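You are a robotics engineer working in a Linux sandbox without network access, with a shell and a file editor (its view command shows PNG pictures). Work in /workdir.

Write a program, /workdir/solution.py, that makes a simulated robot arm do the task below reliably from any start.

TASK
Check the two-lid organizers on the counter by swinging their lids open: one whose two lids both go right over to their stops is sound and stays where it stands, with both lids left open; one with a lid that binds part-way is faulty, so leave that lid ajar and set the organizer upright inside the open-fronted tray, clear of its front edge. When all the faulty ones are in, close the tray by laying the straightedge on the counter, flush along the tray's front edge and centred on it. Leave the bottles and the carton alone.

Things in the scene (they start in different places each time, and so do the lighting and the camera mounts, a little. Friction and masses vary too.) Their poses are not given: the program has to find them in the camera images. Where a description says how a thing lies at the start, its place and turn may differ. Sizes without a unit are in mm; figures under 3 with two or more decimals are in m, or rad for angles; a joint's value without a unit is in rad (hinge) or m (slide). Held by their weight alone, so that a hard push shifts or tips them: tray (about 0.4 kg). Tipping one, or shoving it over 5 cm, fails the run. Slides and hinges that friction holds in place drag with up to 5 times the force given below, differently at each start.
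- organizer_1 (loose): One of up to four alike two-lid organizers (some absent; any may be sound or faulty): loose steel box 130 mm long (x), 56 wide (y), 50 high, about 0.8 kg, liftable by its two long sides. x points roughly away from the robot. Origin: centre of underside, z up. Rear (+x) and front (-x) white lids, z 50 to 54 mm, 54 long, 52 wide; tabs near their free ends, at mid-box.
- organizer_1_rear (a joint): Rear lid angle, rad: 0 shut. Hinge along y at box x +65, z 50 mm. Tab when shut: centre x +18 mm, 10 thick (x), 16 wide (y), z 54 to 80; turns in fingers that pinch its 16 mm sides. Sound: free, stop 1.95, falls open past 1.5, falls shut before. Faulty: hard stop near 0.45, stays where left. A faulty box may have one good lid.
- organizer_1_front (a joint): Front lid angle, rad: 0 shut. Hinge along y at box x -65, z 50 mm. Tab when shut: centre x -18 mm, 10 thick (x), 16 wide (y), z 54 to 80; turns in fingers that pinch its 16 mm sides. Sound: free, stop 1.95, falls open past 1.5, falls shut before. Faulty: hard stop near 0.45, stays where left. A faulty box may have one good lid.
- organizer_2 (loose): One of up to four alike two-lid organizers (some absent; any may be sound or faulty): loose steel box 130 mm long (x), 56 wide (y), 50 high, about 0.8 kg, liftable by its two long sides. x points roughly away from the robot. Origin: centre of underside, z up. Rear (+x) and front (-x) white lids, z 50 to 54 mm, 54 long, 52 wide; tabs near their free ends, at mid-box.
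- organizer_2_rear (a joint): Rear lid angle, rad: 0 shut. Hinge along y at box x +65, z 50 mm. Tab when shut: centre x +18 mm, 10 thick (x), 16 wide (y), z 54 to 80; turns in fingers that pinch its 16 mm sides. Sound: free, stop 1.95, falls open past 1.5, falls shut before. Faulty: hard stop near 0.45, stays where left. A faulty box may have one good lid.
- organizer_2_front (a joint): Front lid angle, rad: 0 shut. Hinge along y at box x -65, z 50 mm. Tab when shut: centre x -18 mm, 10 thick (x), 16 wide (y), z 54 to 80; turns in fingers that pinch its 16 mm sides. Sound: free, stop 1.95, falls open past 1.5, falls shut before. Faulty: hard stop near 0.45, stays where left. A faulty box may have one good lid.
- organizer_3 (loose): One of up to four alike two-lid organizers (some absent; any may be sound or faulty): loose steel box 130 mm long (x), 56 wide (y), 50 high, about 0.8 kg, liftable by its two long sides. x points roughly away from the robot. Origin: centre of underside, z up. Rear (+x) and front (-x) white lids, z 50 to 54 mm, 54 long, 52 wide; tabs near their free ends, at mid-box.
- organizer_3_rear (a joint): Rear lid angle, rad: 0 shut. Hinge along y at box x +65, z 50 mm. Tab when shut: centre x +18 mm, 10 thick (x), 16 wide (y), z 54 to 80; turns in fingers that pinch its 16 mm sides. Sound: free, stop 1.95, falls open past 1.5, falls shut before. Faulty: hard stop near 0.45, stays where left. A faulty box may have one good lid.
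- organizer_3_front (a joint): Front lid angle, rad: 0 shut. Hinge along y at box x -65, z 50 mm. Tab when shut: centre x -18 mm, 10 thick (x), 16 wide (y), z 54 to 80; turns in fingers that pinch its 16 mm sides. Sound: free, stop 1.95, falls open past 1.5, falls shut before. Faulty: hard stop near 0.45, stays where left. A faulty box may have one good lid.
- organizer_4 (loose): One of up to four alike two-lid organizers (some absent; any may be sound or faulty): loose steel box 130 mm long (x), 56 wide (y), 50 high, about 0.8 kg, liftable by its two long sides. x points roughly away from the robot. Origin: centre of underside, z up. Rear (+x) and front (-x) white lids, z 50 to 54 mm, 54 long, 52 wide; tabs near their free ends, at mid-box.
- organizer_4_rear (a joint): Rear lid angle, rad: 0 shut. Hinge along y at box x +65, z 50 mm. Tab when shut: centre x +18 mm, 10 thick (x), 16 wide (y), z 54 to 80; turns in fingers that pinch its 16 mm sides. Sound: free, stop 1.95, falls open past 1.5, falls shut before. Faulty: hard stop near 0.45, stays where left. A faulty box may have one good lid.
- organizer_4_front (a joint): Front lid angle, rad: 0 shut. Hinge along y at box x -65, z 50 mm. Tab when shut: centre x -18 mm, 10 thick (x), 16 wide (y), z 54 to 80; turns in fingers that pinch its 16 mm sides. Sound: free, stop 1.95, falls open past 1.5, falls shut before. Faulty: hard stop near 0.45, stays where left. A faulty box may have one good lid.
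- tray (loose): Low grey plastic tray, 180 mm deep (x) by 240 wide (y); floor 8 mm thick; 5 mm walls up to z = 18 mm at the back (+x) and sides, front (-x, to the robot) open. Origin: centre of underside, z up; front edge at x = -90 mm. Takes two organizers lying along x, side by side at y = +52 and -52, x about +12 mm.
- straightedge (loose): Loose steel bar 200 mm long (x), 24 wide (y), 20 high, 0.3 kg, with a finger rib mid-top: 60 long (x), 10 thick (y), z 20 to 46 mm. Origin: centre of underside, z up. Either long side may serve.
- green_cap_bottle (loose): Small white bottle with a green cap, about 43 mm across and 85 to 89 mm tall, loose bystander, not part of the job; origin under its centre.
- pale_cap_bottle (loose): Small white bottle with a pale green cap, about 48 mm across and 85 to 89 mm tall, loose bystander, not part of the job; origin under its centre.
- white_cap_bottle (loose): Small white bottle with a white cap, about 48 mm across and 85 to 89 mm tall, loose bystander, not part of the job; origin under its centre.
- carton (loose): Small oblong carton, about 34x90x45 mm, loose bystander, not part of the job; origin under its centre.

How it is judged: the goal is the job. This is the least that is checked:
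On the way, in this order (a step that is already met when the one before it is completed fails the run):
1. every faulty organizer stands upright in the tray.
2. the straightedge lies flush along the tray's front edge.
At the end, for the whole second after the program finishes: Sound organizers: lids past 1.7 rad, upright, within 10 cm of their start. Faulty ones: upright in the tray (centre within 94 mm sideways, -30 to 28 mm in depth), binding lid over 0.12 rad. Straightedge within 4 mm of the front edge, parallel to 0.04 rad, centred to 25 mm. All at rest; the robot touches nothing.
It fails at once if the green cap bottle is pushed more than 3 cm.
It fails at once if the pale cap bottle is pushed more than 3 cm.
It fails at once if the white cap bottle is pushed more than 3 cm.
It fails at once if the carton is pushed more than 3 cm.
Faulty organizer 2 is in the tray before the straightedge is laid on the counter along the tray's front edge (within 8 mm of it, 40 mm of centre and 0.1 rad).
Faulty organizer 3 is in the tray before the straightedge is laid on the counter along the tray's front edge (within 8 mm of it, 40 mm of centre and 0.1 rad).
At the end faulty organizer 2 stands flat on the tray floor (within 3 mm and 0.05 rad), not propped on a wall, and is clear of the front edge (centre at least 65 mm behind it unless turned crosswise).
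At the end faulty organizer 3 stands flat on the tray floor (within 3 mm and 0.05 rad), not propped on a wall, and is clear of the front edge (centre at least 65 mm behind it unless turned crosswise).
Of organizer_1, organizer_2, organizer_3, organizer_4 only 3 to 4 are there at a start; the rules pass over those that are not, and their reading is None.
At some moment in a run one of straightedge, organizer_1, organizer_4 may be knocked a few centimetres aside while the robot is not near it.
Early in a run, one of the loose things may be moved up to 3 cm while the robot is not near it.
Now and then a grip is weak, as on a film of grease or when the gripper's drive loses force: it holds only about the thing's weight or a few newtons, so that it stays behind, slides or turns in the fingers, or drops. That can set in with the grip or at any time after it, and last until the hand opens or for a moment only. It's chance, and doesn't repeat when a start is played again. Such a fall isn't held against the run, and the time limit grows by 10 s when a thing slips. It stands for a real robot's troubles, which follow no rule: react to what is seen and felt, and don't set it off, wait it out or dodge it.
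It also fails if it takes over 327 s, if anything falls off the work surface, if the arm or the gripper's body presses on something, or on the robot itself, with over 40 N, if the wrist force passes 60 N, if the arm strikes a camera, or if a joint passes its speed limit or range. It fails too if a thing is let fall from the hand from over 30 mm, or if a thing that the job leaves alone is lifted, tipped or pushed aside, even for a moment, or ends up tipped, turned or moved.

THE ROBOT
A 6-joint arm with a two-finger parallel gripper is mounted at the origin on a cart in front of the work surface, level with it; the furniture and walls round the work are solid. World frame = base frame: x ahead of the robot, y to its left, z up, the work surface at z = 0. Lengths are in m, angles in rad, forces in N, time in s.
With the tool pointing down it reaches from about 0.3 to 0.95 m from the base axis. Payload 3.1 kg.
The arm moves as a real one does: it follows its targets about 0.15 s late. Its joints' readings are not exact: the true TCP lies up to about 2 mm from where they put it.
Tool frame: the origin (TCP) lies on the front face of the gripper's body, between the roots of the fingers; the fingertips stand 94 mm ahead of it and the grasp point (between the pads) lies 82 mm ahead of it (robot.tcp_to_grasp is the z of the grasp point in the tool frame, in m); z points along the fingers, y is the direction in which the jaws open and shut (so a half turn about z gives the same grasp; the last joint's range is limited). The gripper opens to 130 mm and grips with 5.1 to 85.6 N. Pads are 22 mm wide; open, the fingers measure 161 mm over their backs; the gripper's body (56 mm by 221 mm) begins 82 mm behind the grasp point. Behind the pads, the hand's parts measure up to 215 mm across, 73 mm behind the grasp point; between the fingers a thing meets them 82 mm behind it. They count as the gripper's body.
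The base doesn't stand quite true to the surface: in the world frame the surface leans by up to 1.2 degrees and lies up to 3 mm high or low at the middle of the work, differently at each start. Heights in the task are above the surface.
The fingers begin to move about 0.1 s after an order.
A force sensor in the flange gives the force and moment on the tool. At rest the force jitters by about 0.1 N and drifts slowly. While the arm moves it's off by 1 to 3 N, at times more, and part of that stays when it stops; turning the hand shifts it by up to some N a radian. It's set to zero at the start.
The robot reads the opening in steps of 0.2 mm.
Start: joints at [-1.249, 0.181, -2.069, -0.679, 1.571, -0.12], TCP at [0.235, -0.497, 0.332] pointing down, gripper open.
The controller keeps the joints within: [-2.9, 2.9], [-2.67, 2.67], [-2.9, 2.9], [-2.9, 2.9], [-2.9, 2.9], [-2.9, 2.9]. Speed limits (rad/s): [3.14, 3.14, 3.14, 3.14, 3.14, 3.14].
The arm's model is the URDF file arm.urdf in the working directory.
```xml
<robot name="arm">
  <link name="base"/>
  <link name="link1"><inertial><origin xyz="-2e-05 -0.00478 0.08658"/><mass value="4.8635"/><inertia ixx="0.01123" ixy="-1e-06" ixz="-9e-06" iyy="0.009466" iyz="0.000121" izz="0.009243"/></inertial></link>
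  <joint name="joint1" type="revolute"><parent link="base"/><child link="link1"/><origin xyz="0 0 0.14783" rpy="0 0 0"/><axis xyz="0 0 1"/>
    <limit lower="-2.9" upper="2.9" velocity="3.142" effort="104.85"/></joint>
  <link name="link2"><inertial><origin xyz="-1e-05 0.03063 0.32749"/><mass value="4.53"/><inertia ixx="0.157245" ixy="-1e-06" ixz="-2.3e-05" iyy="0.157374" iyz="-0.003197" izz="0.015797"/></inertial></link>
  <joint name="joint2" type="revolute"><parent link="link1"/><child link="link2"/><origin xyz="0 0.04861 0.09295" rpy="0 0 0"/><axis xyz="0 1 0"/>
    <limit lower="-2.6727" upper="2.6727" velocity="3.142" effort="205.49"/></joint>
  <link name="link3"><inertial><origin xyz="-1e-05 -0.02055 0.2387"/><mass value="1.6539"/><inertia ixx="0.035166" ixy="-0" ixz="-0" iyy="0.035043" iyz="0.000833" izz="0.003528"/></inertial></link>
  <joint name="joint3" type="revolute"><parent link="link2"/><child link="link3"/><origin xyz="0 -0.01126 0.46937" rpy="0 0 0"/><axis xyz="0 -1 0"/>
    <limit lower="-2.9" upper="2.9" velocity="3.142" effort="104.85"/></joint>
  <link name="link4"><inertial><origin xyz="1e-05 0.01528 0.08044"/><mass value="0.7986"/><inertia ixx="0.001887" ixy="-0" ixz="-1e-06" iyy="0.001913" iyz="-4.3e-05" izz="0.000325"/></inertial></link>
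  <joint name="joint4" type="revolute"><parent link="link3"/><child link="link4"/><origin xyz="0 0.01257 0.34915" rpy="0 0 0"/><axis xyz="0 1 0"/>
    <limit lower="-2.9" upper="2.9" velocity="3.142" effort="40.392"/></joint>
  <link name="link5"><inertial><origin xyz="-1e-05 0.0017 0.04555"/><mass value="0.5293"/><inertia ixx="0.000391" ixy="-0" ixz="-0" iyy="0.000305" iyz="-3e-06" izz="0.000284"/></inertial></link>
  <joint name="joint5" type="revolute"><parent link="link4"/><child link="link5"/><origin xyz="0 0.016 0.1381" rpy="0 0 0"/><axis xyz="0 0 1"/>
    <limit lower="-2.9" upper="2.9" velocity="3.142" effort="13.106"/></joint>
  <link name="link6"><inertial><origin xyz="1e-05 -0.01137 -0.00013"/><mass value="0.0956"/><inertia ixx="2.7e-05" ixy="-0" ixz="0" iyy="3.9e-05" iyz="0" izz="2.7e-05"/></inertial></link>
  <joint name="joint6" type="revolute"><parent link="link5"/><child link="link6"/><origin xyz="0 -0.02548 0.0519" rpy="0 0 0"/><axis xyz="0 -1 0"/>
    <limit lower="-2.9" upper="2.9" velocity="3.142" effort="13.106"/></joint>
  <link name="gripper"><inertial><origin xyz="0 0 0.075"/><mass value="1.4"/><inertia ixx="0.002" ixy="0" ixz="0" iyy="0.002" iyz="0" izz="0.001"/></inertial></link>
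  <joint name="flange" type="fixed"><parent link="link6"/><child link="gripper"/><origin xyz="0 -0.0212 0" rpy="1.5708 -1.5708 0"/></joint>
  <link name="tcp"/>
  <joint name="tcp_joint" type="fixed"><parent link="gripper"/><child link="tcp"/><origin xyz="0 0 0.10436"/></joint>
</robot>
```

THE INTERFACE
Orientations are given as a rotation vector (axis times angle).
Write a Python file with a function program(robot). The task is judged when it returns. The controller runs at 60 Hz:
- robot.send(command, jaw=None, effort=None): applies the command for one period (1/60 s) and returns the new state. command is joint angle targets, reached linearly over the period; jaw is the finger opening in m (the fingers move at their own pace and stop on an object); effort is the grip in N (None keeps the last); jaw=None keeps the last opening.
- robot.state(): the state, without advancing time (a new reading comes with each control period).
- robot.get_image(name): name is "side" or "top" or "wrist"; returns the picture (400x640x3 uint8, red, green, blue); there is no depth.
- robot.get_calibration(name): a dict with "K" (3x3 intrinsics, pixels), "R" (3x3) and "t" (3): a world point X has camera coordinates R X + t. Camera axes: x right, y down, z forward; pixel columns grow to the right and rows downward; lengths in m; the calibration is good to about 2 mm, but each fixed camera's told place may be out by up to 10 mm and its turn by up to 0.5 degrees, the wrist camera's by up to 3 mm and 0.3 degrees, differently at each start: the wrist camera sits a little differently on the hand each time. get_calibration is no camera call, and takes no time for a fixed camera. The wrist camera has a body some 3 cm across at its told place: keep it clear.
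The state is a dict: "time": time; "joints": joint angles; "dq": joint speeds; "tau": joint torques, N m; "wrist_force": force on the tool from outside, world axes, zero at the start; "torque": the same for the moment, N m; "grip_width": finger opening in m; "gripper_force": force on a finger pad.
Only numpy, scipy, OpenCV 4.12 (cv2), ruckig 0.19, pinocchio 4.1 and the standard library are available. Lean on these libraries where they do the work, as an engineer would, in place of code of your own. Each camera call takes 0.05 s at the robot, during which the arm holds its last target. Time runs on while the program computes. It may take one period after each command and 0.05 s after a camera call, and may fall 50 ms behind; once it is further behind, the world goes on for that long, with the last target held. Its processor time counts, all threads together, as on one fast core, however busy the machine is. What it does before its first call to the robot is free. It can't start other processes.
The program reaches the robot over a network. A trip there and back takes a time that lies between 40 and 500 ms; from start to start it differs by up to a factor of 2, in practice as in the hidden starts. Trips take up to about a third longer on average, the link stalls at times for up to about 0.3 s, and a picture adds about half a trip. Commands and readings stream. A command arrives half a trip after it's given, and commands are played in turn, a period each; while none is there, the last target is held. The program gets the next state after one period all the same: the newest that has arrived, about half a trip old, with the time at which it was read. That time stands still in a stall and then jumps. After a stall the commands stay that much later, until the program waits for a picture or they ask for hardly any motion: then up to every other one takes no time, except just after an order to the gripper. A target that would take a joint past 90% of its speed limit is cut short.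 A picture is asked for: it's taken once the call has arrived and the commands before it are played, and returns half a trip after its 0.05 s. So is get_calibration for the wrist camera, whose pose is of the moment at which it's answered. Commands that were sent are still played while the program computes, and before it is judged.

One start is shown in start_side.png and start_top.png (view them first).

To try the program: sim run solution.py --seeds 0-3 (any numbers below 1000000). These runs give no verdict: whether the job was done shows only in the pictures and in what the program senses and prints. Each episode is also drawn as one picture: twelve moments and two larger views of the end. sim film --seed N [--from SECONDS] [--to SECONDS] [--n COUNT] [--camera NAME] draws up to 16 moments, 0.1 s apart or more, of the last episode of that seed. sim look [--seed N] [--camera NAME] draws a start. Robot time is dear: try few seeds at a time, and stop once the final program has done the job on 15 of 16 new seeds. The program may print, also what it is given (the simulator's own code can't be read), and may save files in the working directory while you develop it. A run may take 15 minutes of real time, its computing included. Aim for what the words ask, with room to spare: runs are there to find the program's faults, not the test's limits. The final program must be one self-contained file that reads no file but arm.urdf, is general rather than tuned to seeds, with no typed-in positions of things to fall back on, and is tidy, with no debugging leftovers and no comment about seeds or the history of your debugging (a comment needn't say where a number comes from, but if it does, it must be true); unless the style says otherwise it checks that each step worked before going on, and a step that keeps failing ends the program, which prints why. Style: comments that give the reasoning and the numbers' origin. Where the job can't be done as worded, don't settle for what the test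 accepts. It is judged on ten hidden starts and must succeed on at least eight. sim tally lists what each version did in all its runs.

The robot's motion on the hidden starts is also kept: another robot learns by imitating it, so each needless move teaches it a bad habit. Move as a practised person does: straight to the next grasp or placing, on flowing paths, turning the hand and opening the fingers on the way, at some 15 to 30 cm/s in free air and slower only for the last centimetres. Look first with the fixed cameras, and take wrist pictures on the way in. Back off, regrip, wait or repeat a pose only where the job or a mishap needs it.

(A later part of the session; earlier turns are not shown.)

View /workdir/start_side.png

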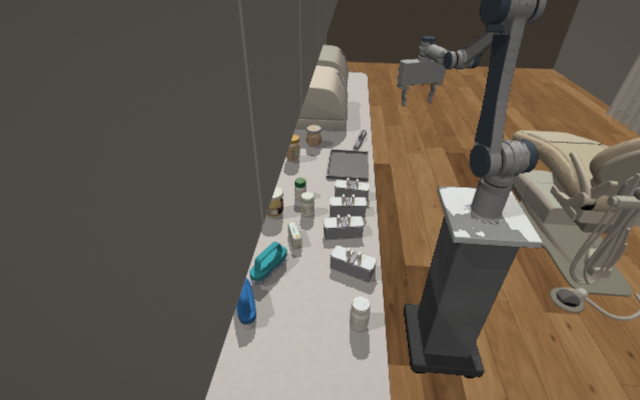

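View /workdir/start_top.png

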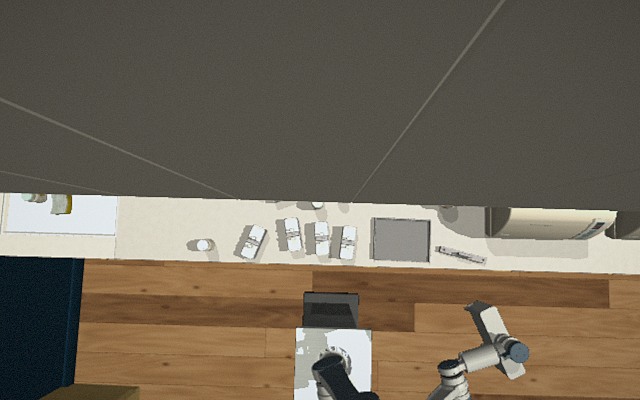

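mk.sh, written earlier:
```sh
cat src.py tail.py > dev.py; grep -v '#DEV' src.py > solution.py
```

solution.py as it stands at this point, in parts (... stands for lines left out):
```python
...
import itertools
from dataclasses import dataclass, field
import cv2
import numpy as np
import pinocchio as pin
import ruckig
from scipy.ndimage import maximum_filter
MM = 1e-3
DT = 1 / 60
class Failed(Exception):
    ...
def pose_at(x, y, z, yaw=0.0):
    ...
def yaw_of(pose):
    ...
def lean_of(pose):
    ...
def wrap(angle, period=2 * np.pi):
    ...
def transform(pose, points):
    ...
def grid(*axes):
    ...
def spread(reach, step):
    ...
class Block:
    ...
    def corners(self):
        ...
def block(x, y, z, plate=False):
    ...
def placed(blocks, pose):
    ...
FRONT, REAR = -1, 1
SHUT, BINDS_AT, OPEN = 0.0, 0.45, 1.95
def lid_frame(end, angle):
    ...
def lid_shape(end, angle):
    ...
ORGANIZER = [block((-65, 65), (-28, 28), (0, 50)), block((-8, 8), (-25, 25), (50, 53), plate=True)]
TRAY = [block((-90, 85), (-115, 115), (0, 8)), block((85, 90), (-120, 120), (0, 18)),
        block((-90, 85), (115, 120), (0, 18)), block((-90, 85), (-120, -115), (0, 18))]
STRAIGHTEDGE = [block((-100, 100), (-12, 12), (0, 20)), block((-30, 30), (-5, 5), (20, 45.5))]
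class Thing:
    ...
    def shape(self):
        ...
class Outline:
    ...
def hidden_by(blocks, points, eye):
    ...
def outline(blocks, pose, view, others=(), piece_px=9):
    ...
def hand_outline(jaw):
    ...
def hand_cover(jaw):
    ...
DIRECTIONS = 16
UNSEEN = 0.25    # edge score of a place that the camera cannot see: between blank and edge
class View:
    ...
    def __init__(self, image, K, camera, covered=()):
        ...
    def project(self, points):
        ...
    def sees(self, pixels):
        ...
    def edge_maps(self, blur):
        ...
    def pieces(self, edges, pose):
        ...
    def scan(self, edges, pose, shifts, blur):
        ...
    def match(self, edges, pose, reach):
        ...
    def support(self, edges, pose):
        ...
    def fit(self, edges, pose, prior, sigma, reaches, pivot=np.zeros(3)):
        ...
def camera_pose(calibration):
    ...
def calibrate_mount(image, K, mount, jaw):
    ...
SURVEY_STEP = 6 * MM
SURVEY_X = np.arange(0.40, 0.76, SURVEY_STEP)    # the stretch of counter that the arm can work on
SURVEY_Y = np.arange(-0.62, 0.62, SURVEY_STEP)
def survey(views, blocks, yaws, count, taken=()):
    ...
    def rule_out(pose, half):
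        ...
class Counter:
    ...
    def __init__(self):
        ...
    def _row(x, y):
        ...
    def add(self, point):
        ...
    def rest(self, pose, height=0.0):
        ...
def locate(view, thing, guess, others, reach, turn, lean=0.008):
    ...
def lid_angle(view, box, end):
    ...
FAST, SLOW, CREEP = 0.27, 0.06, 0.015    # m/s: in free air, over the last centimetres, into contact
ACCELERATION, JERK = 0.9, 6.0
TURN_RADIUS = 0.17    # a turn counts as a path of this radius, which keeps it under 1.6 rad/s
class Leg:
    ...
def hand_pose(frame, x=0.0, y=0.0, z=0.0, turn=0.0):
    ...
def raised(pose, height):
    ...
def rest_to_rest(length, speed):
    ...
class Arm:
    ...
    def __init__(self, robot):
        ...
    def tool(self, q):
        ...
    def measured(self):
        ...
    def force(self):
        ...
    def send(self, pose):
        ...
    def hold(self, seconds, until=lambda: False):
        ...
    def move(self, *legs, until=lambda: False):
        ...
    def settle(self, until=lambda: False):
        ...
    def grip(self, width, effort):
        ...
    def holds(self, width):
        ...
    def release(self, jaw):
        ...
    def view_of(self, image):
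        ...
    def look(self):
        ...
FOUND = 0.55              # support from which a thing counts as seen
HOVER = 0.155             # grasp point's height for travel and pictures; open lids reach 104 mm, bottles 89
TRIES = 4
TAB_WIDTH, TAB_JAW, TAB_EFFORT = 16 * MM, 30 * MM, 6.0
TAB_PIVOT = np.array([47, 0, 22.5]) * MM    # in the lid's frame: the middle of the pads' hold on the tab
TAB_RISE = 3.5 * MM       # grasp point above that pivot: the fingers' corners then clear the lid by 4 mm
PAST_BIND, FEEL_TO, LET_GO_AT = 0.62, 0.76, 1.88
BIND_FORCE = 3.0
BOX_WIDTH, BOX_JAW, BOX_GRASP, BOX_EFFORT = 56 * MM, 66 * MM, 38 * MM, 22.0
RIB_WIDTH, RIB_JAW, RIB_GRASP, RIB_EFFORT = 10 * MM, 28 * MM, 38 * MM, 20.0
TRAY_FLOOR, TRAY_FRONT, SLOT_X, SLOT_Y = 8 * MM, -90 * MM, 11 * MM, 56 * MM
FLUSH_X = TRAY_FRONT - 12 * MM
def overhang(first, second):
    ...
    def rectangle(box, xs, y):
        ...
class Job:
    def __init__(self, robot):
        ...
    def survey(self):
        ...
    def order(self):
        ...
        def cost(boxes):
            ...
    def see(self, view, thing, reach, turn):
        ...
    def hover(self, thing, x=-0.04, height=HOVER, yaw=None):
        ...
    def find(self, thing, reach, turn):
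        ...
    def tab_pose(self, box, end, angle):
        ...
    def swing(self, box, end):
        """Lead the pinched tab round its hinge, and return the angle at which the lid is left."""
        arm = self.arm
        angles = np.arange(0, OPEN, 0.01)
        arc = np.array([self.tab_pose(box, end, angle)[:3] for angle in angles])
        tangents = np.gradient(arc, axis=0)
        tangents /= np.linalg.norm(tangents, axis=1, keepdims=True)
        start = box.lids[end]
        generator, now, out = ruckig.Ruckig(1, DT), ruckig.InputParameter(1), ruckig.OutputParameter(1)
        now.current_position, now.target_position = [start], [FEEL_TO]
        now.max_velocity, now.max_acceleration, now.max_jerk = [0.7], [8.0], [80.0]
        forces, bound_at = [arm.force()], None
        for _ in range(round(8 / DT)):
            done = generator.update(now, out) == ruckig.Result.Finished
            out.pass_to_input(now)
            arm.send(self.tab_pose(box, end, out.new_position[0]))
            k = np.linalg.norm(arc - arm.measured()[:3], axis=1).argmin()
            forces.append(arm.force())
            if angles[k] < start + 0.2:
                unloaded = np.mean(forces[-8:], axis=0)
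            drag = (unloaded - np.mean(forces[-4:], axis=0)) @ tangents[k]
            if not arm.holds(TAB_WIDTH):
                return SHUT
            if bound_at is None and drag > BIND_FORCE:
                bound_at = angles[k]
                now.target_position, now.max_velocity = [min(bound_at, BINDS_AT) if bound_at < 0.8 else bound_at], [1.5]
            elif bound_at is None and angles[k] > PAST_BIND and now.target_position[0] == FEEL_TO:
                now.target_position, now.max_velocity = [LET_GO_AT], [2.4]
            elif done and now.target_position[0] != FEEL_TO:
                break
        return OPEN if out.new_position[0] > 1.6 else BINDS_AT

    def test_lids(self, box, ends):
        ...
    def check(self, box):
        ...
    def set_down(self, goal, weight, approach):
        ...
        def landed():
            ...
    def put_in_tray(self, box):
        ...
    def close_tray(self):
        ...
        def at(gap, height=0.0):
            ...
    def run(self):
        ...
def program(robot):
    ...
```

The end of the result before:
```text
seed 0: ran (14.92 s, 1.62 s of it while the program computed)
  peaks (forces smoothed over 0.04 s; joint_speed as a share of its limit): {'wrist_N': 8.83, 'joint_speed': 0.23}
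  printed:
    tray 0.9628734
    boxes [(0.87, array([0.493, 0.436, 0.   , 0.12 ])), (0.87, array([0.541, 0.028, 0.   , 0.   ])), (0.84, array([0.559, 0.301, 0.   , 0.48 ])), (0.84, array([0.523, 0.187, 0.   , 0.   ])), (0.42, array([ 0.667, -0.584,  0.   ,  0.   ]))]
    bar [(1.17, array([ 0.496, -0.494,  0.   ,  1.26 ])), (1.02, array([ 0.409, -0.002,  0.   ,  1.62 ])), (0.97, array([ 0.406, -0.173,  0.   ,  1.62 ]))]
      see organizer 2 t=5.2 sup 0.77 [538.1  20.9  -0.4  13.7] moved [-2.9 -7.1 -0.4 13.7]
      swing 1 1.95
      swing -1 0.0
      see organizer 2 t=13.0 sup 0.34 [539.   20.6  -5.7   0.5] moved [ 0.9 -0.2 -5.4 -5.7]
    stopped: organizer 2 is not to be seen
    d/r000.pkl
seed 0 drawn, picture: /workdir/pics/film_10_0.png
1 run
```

```bash
cd /workdir; cat > show.py <<'E'
import sys,pickle,numpy as np,cv2,pinocchio as pin
import src
from src import *
def load(r): return pickle.load(open(f'd/r{int(r):03d}.pkl','rb'))
def view(v):
    V=View(v[0],v[1],pin.SE3(v[2])); V.valid=v[3]; return V
def blocks(v): return [Block(pin.SE3(a),b,c) for a,b,c in v[4]]
def draw(V,items,f=2):
    im=cv2.resize(V.image[:,:,::-1].astype(np.uint8),None,fx=f,fy=f,interpolation=cv2.INTER_CUBIC)
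    for e,p in items:
        a,b,_,s=V.pieces(e,p)
        for u,v,k in zip(a,b,s): cv2.line(im,tuple(((u+.5)*f*16-8).astype(int)),tuple(((v+.5)*f*16-8).astype(int)),(0,255,0) if k else (0,0,255),1,cv2.LINE_AA,4)
    return im
def tile(ims,n):
    ims=ims+[ims[0]*0]*(-len(ims)%n); return np.vstack([np.hstack(ims[i:i+n]) for i in range(0,len(ims),n)])
if __name__=='__main__':
    R=load(sys.argv[1]); idx=[int(a) for a in sys.argv[2:]] or range(len(R['V'])); ims=[]
    f=3 if len(idx)<=2 else 1.5 if len(idx)<=8 else 1
    for i in idx:
        v=R['V'][i]; V=view(v); p=pin.SE3(v[5]); im=draw(V,[(outline(blocks(v),p,V),p)],f)[:int(295*f)]; cv2.putText(im,f'{i} {v[6]}',(5,20),0,.6,(0,255,255)); ims.append(im)
    cv2.imwrite('m.png',tile(ims,int(3/f)))
E
cat > tr.py <<'E'
from show import *
np.set_printoptions(precision=2,suppress=True,linewidth=170)
R=load(sys.argv[1])
for i in [int(a) for a in sys.argv[3:]] or range(len(R['T'])):
    T=np.array(R['T'][i]); print(i)
    if len(T):
        T[:,-2]*=1000
        if T.shape[1]==8: T[:,1:3]*=1000
        print(T[::int(sys.argv[2])])
E
python3 show.py 0; python3 tr.py 0 4; sim film --seed 0 --from 6 --to 12.5 --n 16 --camera wrist
```

View /workdir/m.png

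```text
0
[[ 6.73  0.    0.02  0.    0.04 -0.4   0.11 15.99  6.  ]
 [ 6.8   0.01  0.02 -0.11  0.08  0.    0.17 15.99  6.  ]
 [ 6.86  0.04  0.02 -0.03  0.08  0.03 -0.06 15.99  6.  ]
 [ 6.93  0.09  0.02 -0.17  0.4   0.09  0.18 15.99  6.  ]
 [ 7.    0.13  0.02 -0.02  0.11  0.23 -0.05 15.99  6.  ]
 [ 7.07  0.18  0.02 -0.25  2.87 -0.03 -0.84 15.99  6.  ]
 [ 7.13  0.23  0.02  0.98 -0.   -0.02 -2.29 15.99  5.99]
 [ 7.19  0.27  0.04  0.79 -0.95 -0.38 -0.81 15.99  6.  ]
 [ 7.26  0.32  0.08  0.59 -1.87 -0.02  0.25 15.99  6.  ]
 [ 7.33  0.37  0.14  0.08 -1.7   0.08  0.92 15.99  6.  ]
 [ 7.4   0.41  0.19 -0.3  -0.73  0.95  1.1  15.99  6.  ]
 [ 7.47  0.46  0.25  0.17 -0.42  1.98  0.38 15.99  6.  ]
 [ 7.53  0.51  0.3  -0.54  0.04  2.56  0.83 15.99  6.  ]
 [ 7.6   0.55  0.36 -0.4   0.19  2.14  0.16 15.99  6.  ]
 [ 7.67  0.6   0.41  0.01 -0.18  2.08 -0.02 15.99  6.  ]
 [ 7.73  0.65  0.46  0.02 -0.21  2.1   0.3  15.99  6.  ]
 [ 7.8   0.69  0.5   0.92  1.22  0.09 -5.46 15.99  5.99]
 [ 7.87  0.74  0.52  3.    0.74 -0.36 -5.97 15.99  5.99]
 [ 7.93  0.76  0.58  2.28  1.19  0.07 -6.04 15.99  5.99]
 [ 7.99  0.76  0.63  2.19  0.43 -1.32 -5.72 15.99  6.  ]
 [ 8.07  0.76  0.69  1.37  1.16 -0.27 -5.65 15.99  6.  ]
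 [ 8.12  0.79  0.72  0.76  1.24 -0.41 -5.41 15.99  6.  ]
 [ 8.2   0.85  0.74  0.96  1.22 -0.73 -5.58 15.99  5.99]
 [ 8.27  0.95  0.75  1.4   0.45 -0.84 -5.98 15.99  6.  ]
 [ 8.33  1.08  0.77  1.88  0.09 -1.89 -5.71 15.99  6.  ]
 [ 8.4   1.24  0.82  2.23 -0.49 -0.79 -6.31 15.99  6.  ]
 [ 8.47  1.4   0.91  1.54  0.24 -1.16 -5.94 15.99  6.  ]
 [ 8.53  1.56  1.01  0.22  0.23 -0.38 -6.13 15.99  6.  ]
 [ 8.6   1.69  1.15 -1.28  1.25 -1.83 -6.09 15.99  6.  ]
 [ 8.66  1.79  1.27 -1.38  0.29 -2.3  -5.7  15.99  5.99]
 [ 8.73  1.85  1.44 -2.61  2.29 -0.46 -4.61 15.99  5.99]
 [ 8.8   1.88  1.57 -4.08  1.98 -0.52 -5.22 15.99  5.99]
 [ 8.86  1.88  1.68 -3.76  1.07 -0.94 -5.48 15.99  5.99]]
1
picture: /workdir/pics/part_0_0.png
```

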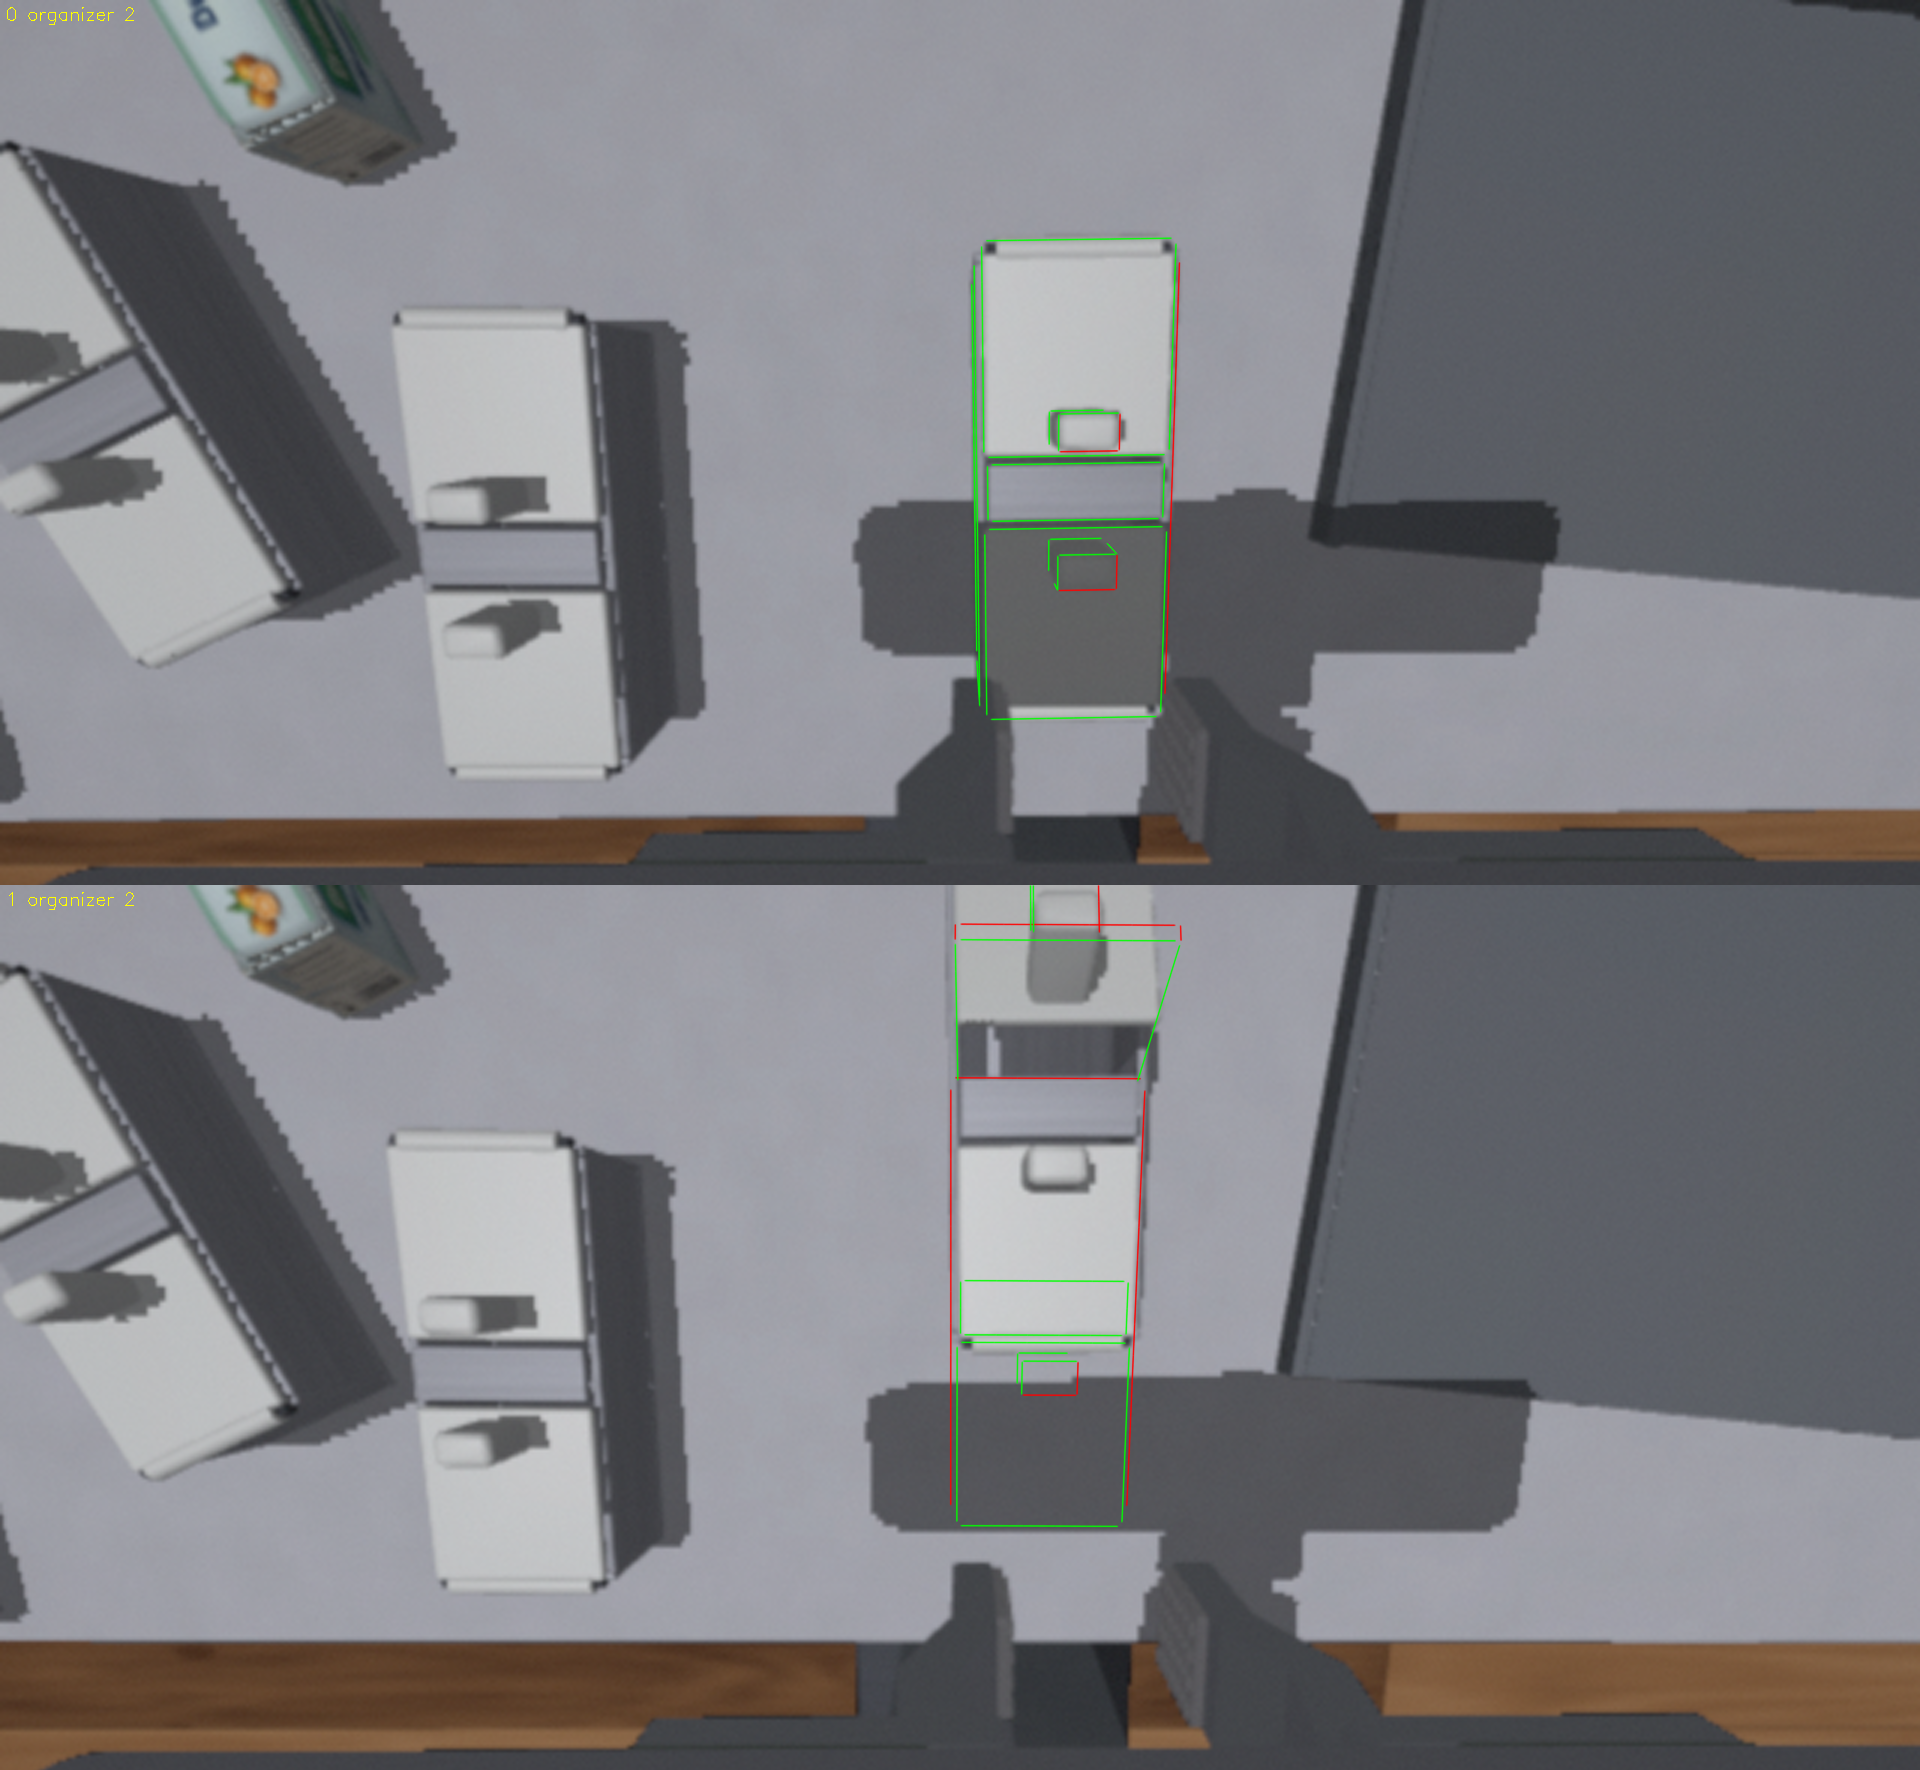

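```bash
cd /workdir; python3 - <<'E'
s=open('src.py').read()
s=s.replace("""        tangents = np.gradient(arc, axis=0)
        tangents /= np.linalg.norm(tangents, axis=1, keepdims=True)
""","")
s=s.replace("(unloaded - np.mean(forces[-4:], axis=0)) @ tangents[k]","(unloaded - np.mean(forces[-4:], axis=0))[2]")
s=s.replace("np.mean(forces[-8:], axis=0)","np.mean(forces, axis=0)")
open('src.py','w').write(s)
E
sh mk.sh; sim run dev.py --seeds 0; python3 show.py 1; python3 tr.py 1 5
```

View /workdir/m.png

```text
seed 0: ran (29.51 s, 2.02 s of it while the program computed)
  peaks (forces smoothed over 0.04 s; joint_speed as a share of its limit): {'wrist_N': 6.97, 'joint_speed': 0.27}
  printed:
    tray 0.9628734
    boxes [(0.87, array([0.493, 0.436, 0.   , 0.12 ])), (0.87, array([0.541, 0.028, 0.   , 0.   ])), (0.84, array([0.559, 0.301, 0.   , 0.48 ])), (0.84, array([0.523, 0.187, 0.   , 0.   ])), (0.42, array([ 0.667, -0.584,  0.   ,  0.   ]))]
    bar [(1.17, array([ 0.496, -0.494,  0.   ,  1.26 ])), (1.02, array([ 0.409, -0.002,  0.   ,  1.62 ])), (0.97, array([ 0.406, -0.173,  0.   ,  1.62 ]))]
      see organizer 2 t=5.2 sup 0.78 [538.1  20.9  -0.2  13.8] moved [-2.9 -7.1 -0.2 13.8]
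      swing 1 0.45
      swing -1 1.95
      see organizer 2 t=13.8 sup 0.61 [536.5  21.3  -0.7  13.8] moved [-1.6  0.5 -0.5  7.2]
       lid -1 [0.11 0.13 0.15 0.14 0.15 0.11 0.11 0.07 0.08 0.57]
       lid 1 [0.4  0.56 0.58 0.51 0.42 0.38 0.36 0.3  0.29 0.04]
    organizer 2 {-1: 1.95, 1: np.float64(0.15)}
      swing 1 0.45
      see organizer 2 t=18.8 sup 0.62 [542.5  21.7  -1.4  10.4] moved [ 6.   0.4 -1.  -4.6]
       lid -1 [0.2  0.18 0.13 0.11 0.11 0.09 0.08 0.14 0.14 0.67]
       lid 1 [0.58 0.56 0.5  0.54 0.68 0.47 0.47 0.38 0.35 0.05]
    organizer 2 {-1: 1.95, 1: np.float64(0.3)}
      see tray t=23.3 sup 0.83 [ 593.5 -191.1   -0.9  -93. ] moved [  1.5  -9.1  -0.3 -33. ]
      set down False [-0.  -0.  -1.7 -0.2]
      see organizer 2 t=27.6 sup 0.20 [ 576.  -269.1    2.8  -93.6] moved [-23.6 -21.3  -4.3  -0.1]
    stopped: organizer 2 is not to be seen
    d/r001.pkl
seed 0 drawn, picture: /workdir/pics/film_11_0.png
1 run
0
[[ 6.69  0.    0.02  0.   -0.13  0.79  0.46 15.99  5.98]
 [ 6.78  0.01  0.02 -0.29  0.04 -0.08  0.21 15.99  6.  ]
 [ 6.86  0.06  0.02 -0.15  0.13  0.04  0.14 15.99  6.  ]
 [ 6.95  0.12  0.02 -0.21  0.31  0.1   0.25 15.99  6.  ]
 [ 7.03  0.18  0.02  0.05  3.93 -0.57 -1.05 15.99  6.  ]
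 [ 7.12  0.24  0.02  3.23  1.74  0.06 -3.6  15.99  5.99]
 [ 7.19  0.29  0.06  2.66 -0.33 -0.23 -2.51 15.99  6.  ]
 [ 7.28  0.3   0.12  2.11 -2.22 -0.09 -1.68 15.99  6.  ]
 [ 7.37  0.25  0.19  0.52 -3.01  1.35 -0.12 15.99  6.  ]
 [ 7.45  0.16  0.25  0.1  -2.37  1.88 -0.44 15.99  6.  ]
 [ 7.53  0.07  0.27 -0.25 -1.61  2.64  0.71 15.99  6.  ]
 [ 7.62  0.03  0.27 -0.56 -2.41  3.14  2.52 15.99  6.01]
 [ 7.7   0.02  0.22 -4.47 -1.94  2.44  3.4  15.99  6.01]]
1
[[ 9.92  0.    0.01  0.   -0.21 -0.35  0.71 15.99  6.  ]
 [10.    0.01  0.01 -0.7  -0.5  -0.22  1.14 15.99  6.  ]
 [10.08  0.06  0.01 -1.   -0.56  0.15  1.35 15.99  6.01]
 [10.16  0.12  0.01 -1.33 -0.36  0.13  1.43 15.99  6.01]
 [10.25  0.18  0.01 -1.08  1.2  -0.03  0.82 15.99  6.01]
 [10.32  0.24  0.03  2.87  3.48  0.23 -2.83 15.99  6.  ]
 [10.42  0.3   0.08  2.63  2.86  0.48 -2.49 15.99  6.  ]
 [10.5   0.35  0.14  2.45  2.31  0.2  -2.12 15.99  6.  ]
 [10.57  0.41  0.2   1.98  1.79 -0.31 -1.83 15.99  6.  ]
 [10.67  0.47  0.27  1.77  2.6  -0.62 -1.47 15.99  6.  ]
 [10.74  0.53  0.32  1.64  1.74 -0.24 -1.84 15.99  6.  ]
 [10.83  0.59  0.39  1.86  1.26 -0.25 -1.93 15.99  6.  ]
 [10.92  0.65  0.45  2.06  1.95 -0.06 -2.54 15.99  6.  ]
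 [11.    0.7   0.5   2.71  1.86 -0.04 -2.95 15.99  6.  ]
 [11.07  0.75  0.56  2.37  0.93 -0.08 -2.77 15.99  6.  ]
 [11.16  0.76  0.61  2.13  0.61  0.22 -2.57 15.99  6.  ]
 [11.25  0.76  0.68  2.22  0.82 -0.11 -1.68 15.99  6.  ]
 [11.32  0.8   0.72  1.85  0.13 -0.46 -1.95 15.99  6.  ]
 [11.42  0.9   0.75  1.59  0.92 -0.39 -1.75 15.99  6.  ]
 [11.5   1.05  0.77  1.76  1.59  0.01 -1.67 15.99  6.  ]
 [11.58  1.24  0.82  0.01  2.72  0.27  0.56 15.99  6.01]
 [11.67  1.44  0.92 -1.31  2.23 -0.62  0.75 15.99  6.01]
 [11.75  1.63  1.06 -1.19  1.71 -1.1   1.3  15.99  6.01]
 [11.83  1.77  1.24 -1.59  0.24 -0.51  1.33 15.99  6.  ]
 [11.91  1.85  1.42 -1.34  0.97  0.21  1.24 15.99  6.  ]
 [11.99  1.88  1.6   1.96 -0.02  0.03 -1.75 15.99  6.  ]]
2
[[15.31  0.15  0.17  0.    0.56 -1.85 -0.86 15.99  6.01]
 [15.39  0.16  0.16 -0.16 -0.05 -0.11  0.15 15.99  6.01]
 [15.47  0.21  0.16  0.04  0.4  -0.16 -0.31 15.99  6.01]
 [15.56  0.27  0.16  0.11 -0.11 -0.67  0.21 15.99  6.01]
 [15.64  0.33  0.16 -0.06  2.67 -0.3  -0.98 15.99  6.  ]
 [15.72  0.39  0.16  1.97  1.51  0.67 -1.99 15.99  5.99]
 [15.8   0.45  0.2   1.81 -2.67 -0.18 -1.4  15.99  6.  ]
 [15.88  0.5   0.26 -0.38 -4.   -1.07  0.63 15.99  6.  ]
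 [15.97  0.56  0.35 -0.77 -3.8  -1.01  1.01 15.99  6.  ]
 [16.05  0.62  0.42 -1.72 -3.9  -2.34  1.58 15.99  5.99]
 [16.14  0.68  0.49 -1.69 -3.65 -2.1   1.65 15.99  5.99]
 [16.23  0.73  0.55 -1.86 -3.36 -2.27  2.28 15.99  5.99]
 [16.31  0.76  0.62 -2.41 -4.05 -2.93  2.58 15.99  5.99]
 [16.39  0.76  0.66  3.96 -1.21 -0.28 -7.07 15.99  6.  ]
 [16.4   0.77  0.66  7.26 -1.83 -0.05 -7.26 15.99  6.  ]
 [16.56  0.76  0.74  6.43 -0.24  1.03 -6.44 15.99  6.02]
 [16.63  0.69  0.75  6.9  -0.78  1.28 -6.9  15.99  5.99]
 [16.73  0.59  0.76  7.22 -0.82  1.51 -7.28 15.99  6.  ]
 [16.8   0.5   0.76  6.79 -0.01  1.19 -6.75 15.99  6.  ]
 [16.89  0.46  0.75  4.99  3.82  0.92 -3.46 15.99  6.  ]
 [16.98  0.45  0.7   1.96  4.34  0.5  -1.95 15.99  6.  ]]
3
[[ 23.52 117.46 117.48  -9.3   -2.71  -0.22  44.07   0.  ]
 [ 23.61 116.58 117.46  -9.12  -3.36  -0.59  44.07   0.  ]
 [ 23.69 112.51 117.47  -9.86  -3.67  -0.01  44.07   0.  ]
 [ 23.77 106.51 117.33  -9.48  -3.21   0.08  44.07   0.  ]
 [ 23.85 101.04 115.79  -9.23  -2.47  -0.18  44.07   0.  ]
 [ 23.94  95.43 112.4   -8.09  -2.41   0.27  44.07   0.  ]
 [ 24.02  85.38 108.49  -8.72  -2.18  -0.29  44.07   0.  ]
 [ 24.06  70.15 106.62  -9.18  -2.96  -1.01  44.07   0.  ]
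 [ 24.06  52.88 106.62  -9.18  -2.96  -1.01  44.07   0.  ]
 [ 24.06  37.03 106.62  -9.18  -2.96  -1.01  44.07   0.  ]
 [ 24.36  25.95  86.31  -8.92  -3.11  -0.27  44.07   0.  ]
 [ 24.43  20.37  85.61  -9.34  -3.42   1.95  44.07   0.  ]
 [ 24.52  15.97  78.07  -9.47  -3.5    2.24  44.07   0.  ]
 [ 24.61  11.    63.5   -8.1   -2.77   0.84  44.07   0.  ]
 [ 24.69   6.3   47.49  -9.85  -2.12  -0.73  44.07   0.  ]
 [ 24.77   4.    33.82  -9.34  -2.69  -1.    44.07   0.  ]
 [ 24.86   2.75  24.89  -8.71  -2.64  -1.03  44.07   0.  ]
 [ 24.93   1.5   19.95  -8.89  -2.13  -0.52  44.07   0.  ]
 [ 25.02   0.25  14.58  -8.59  -3.33  -0.74  44.07   0.  ]
 [ 25.11  -1.     9.69  -8.67  -2.59  -0.95  44.07   0.  ]
 [ 25.19  -1.96   6.    -9.09  -2.85  -1.06  44.07   0.  ]
 [ 25.25  -2.     4.51  -8.84  -3.73  -0.17  44.07   0.  ]
 [ 25.33  -2.     3.01  -9.5   -2.6   -0.24  44.07   0.  ]
 [ 25.43  -2.     1.54  -8.66  -2.78  -0.32  44.07   0.  ]
 [ 25.51  -2.     0.24  -8.97  -3.15   0.49  44.07   0.  ]
 [ 25.59  -2.    -1.01  -8.56  -3.11   0.1   44.07   0.  ]
 [ 25.68  -2.    -1.7   -8.93  -2.85   0.24  44.07   0.  ]]
```

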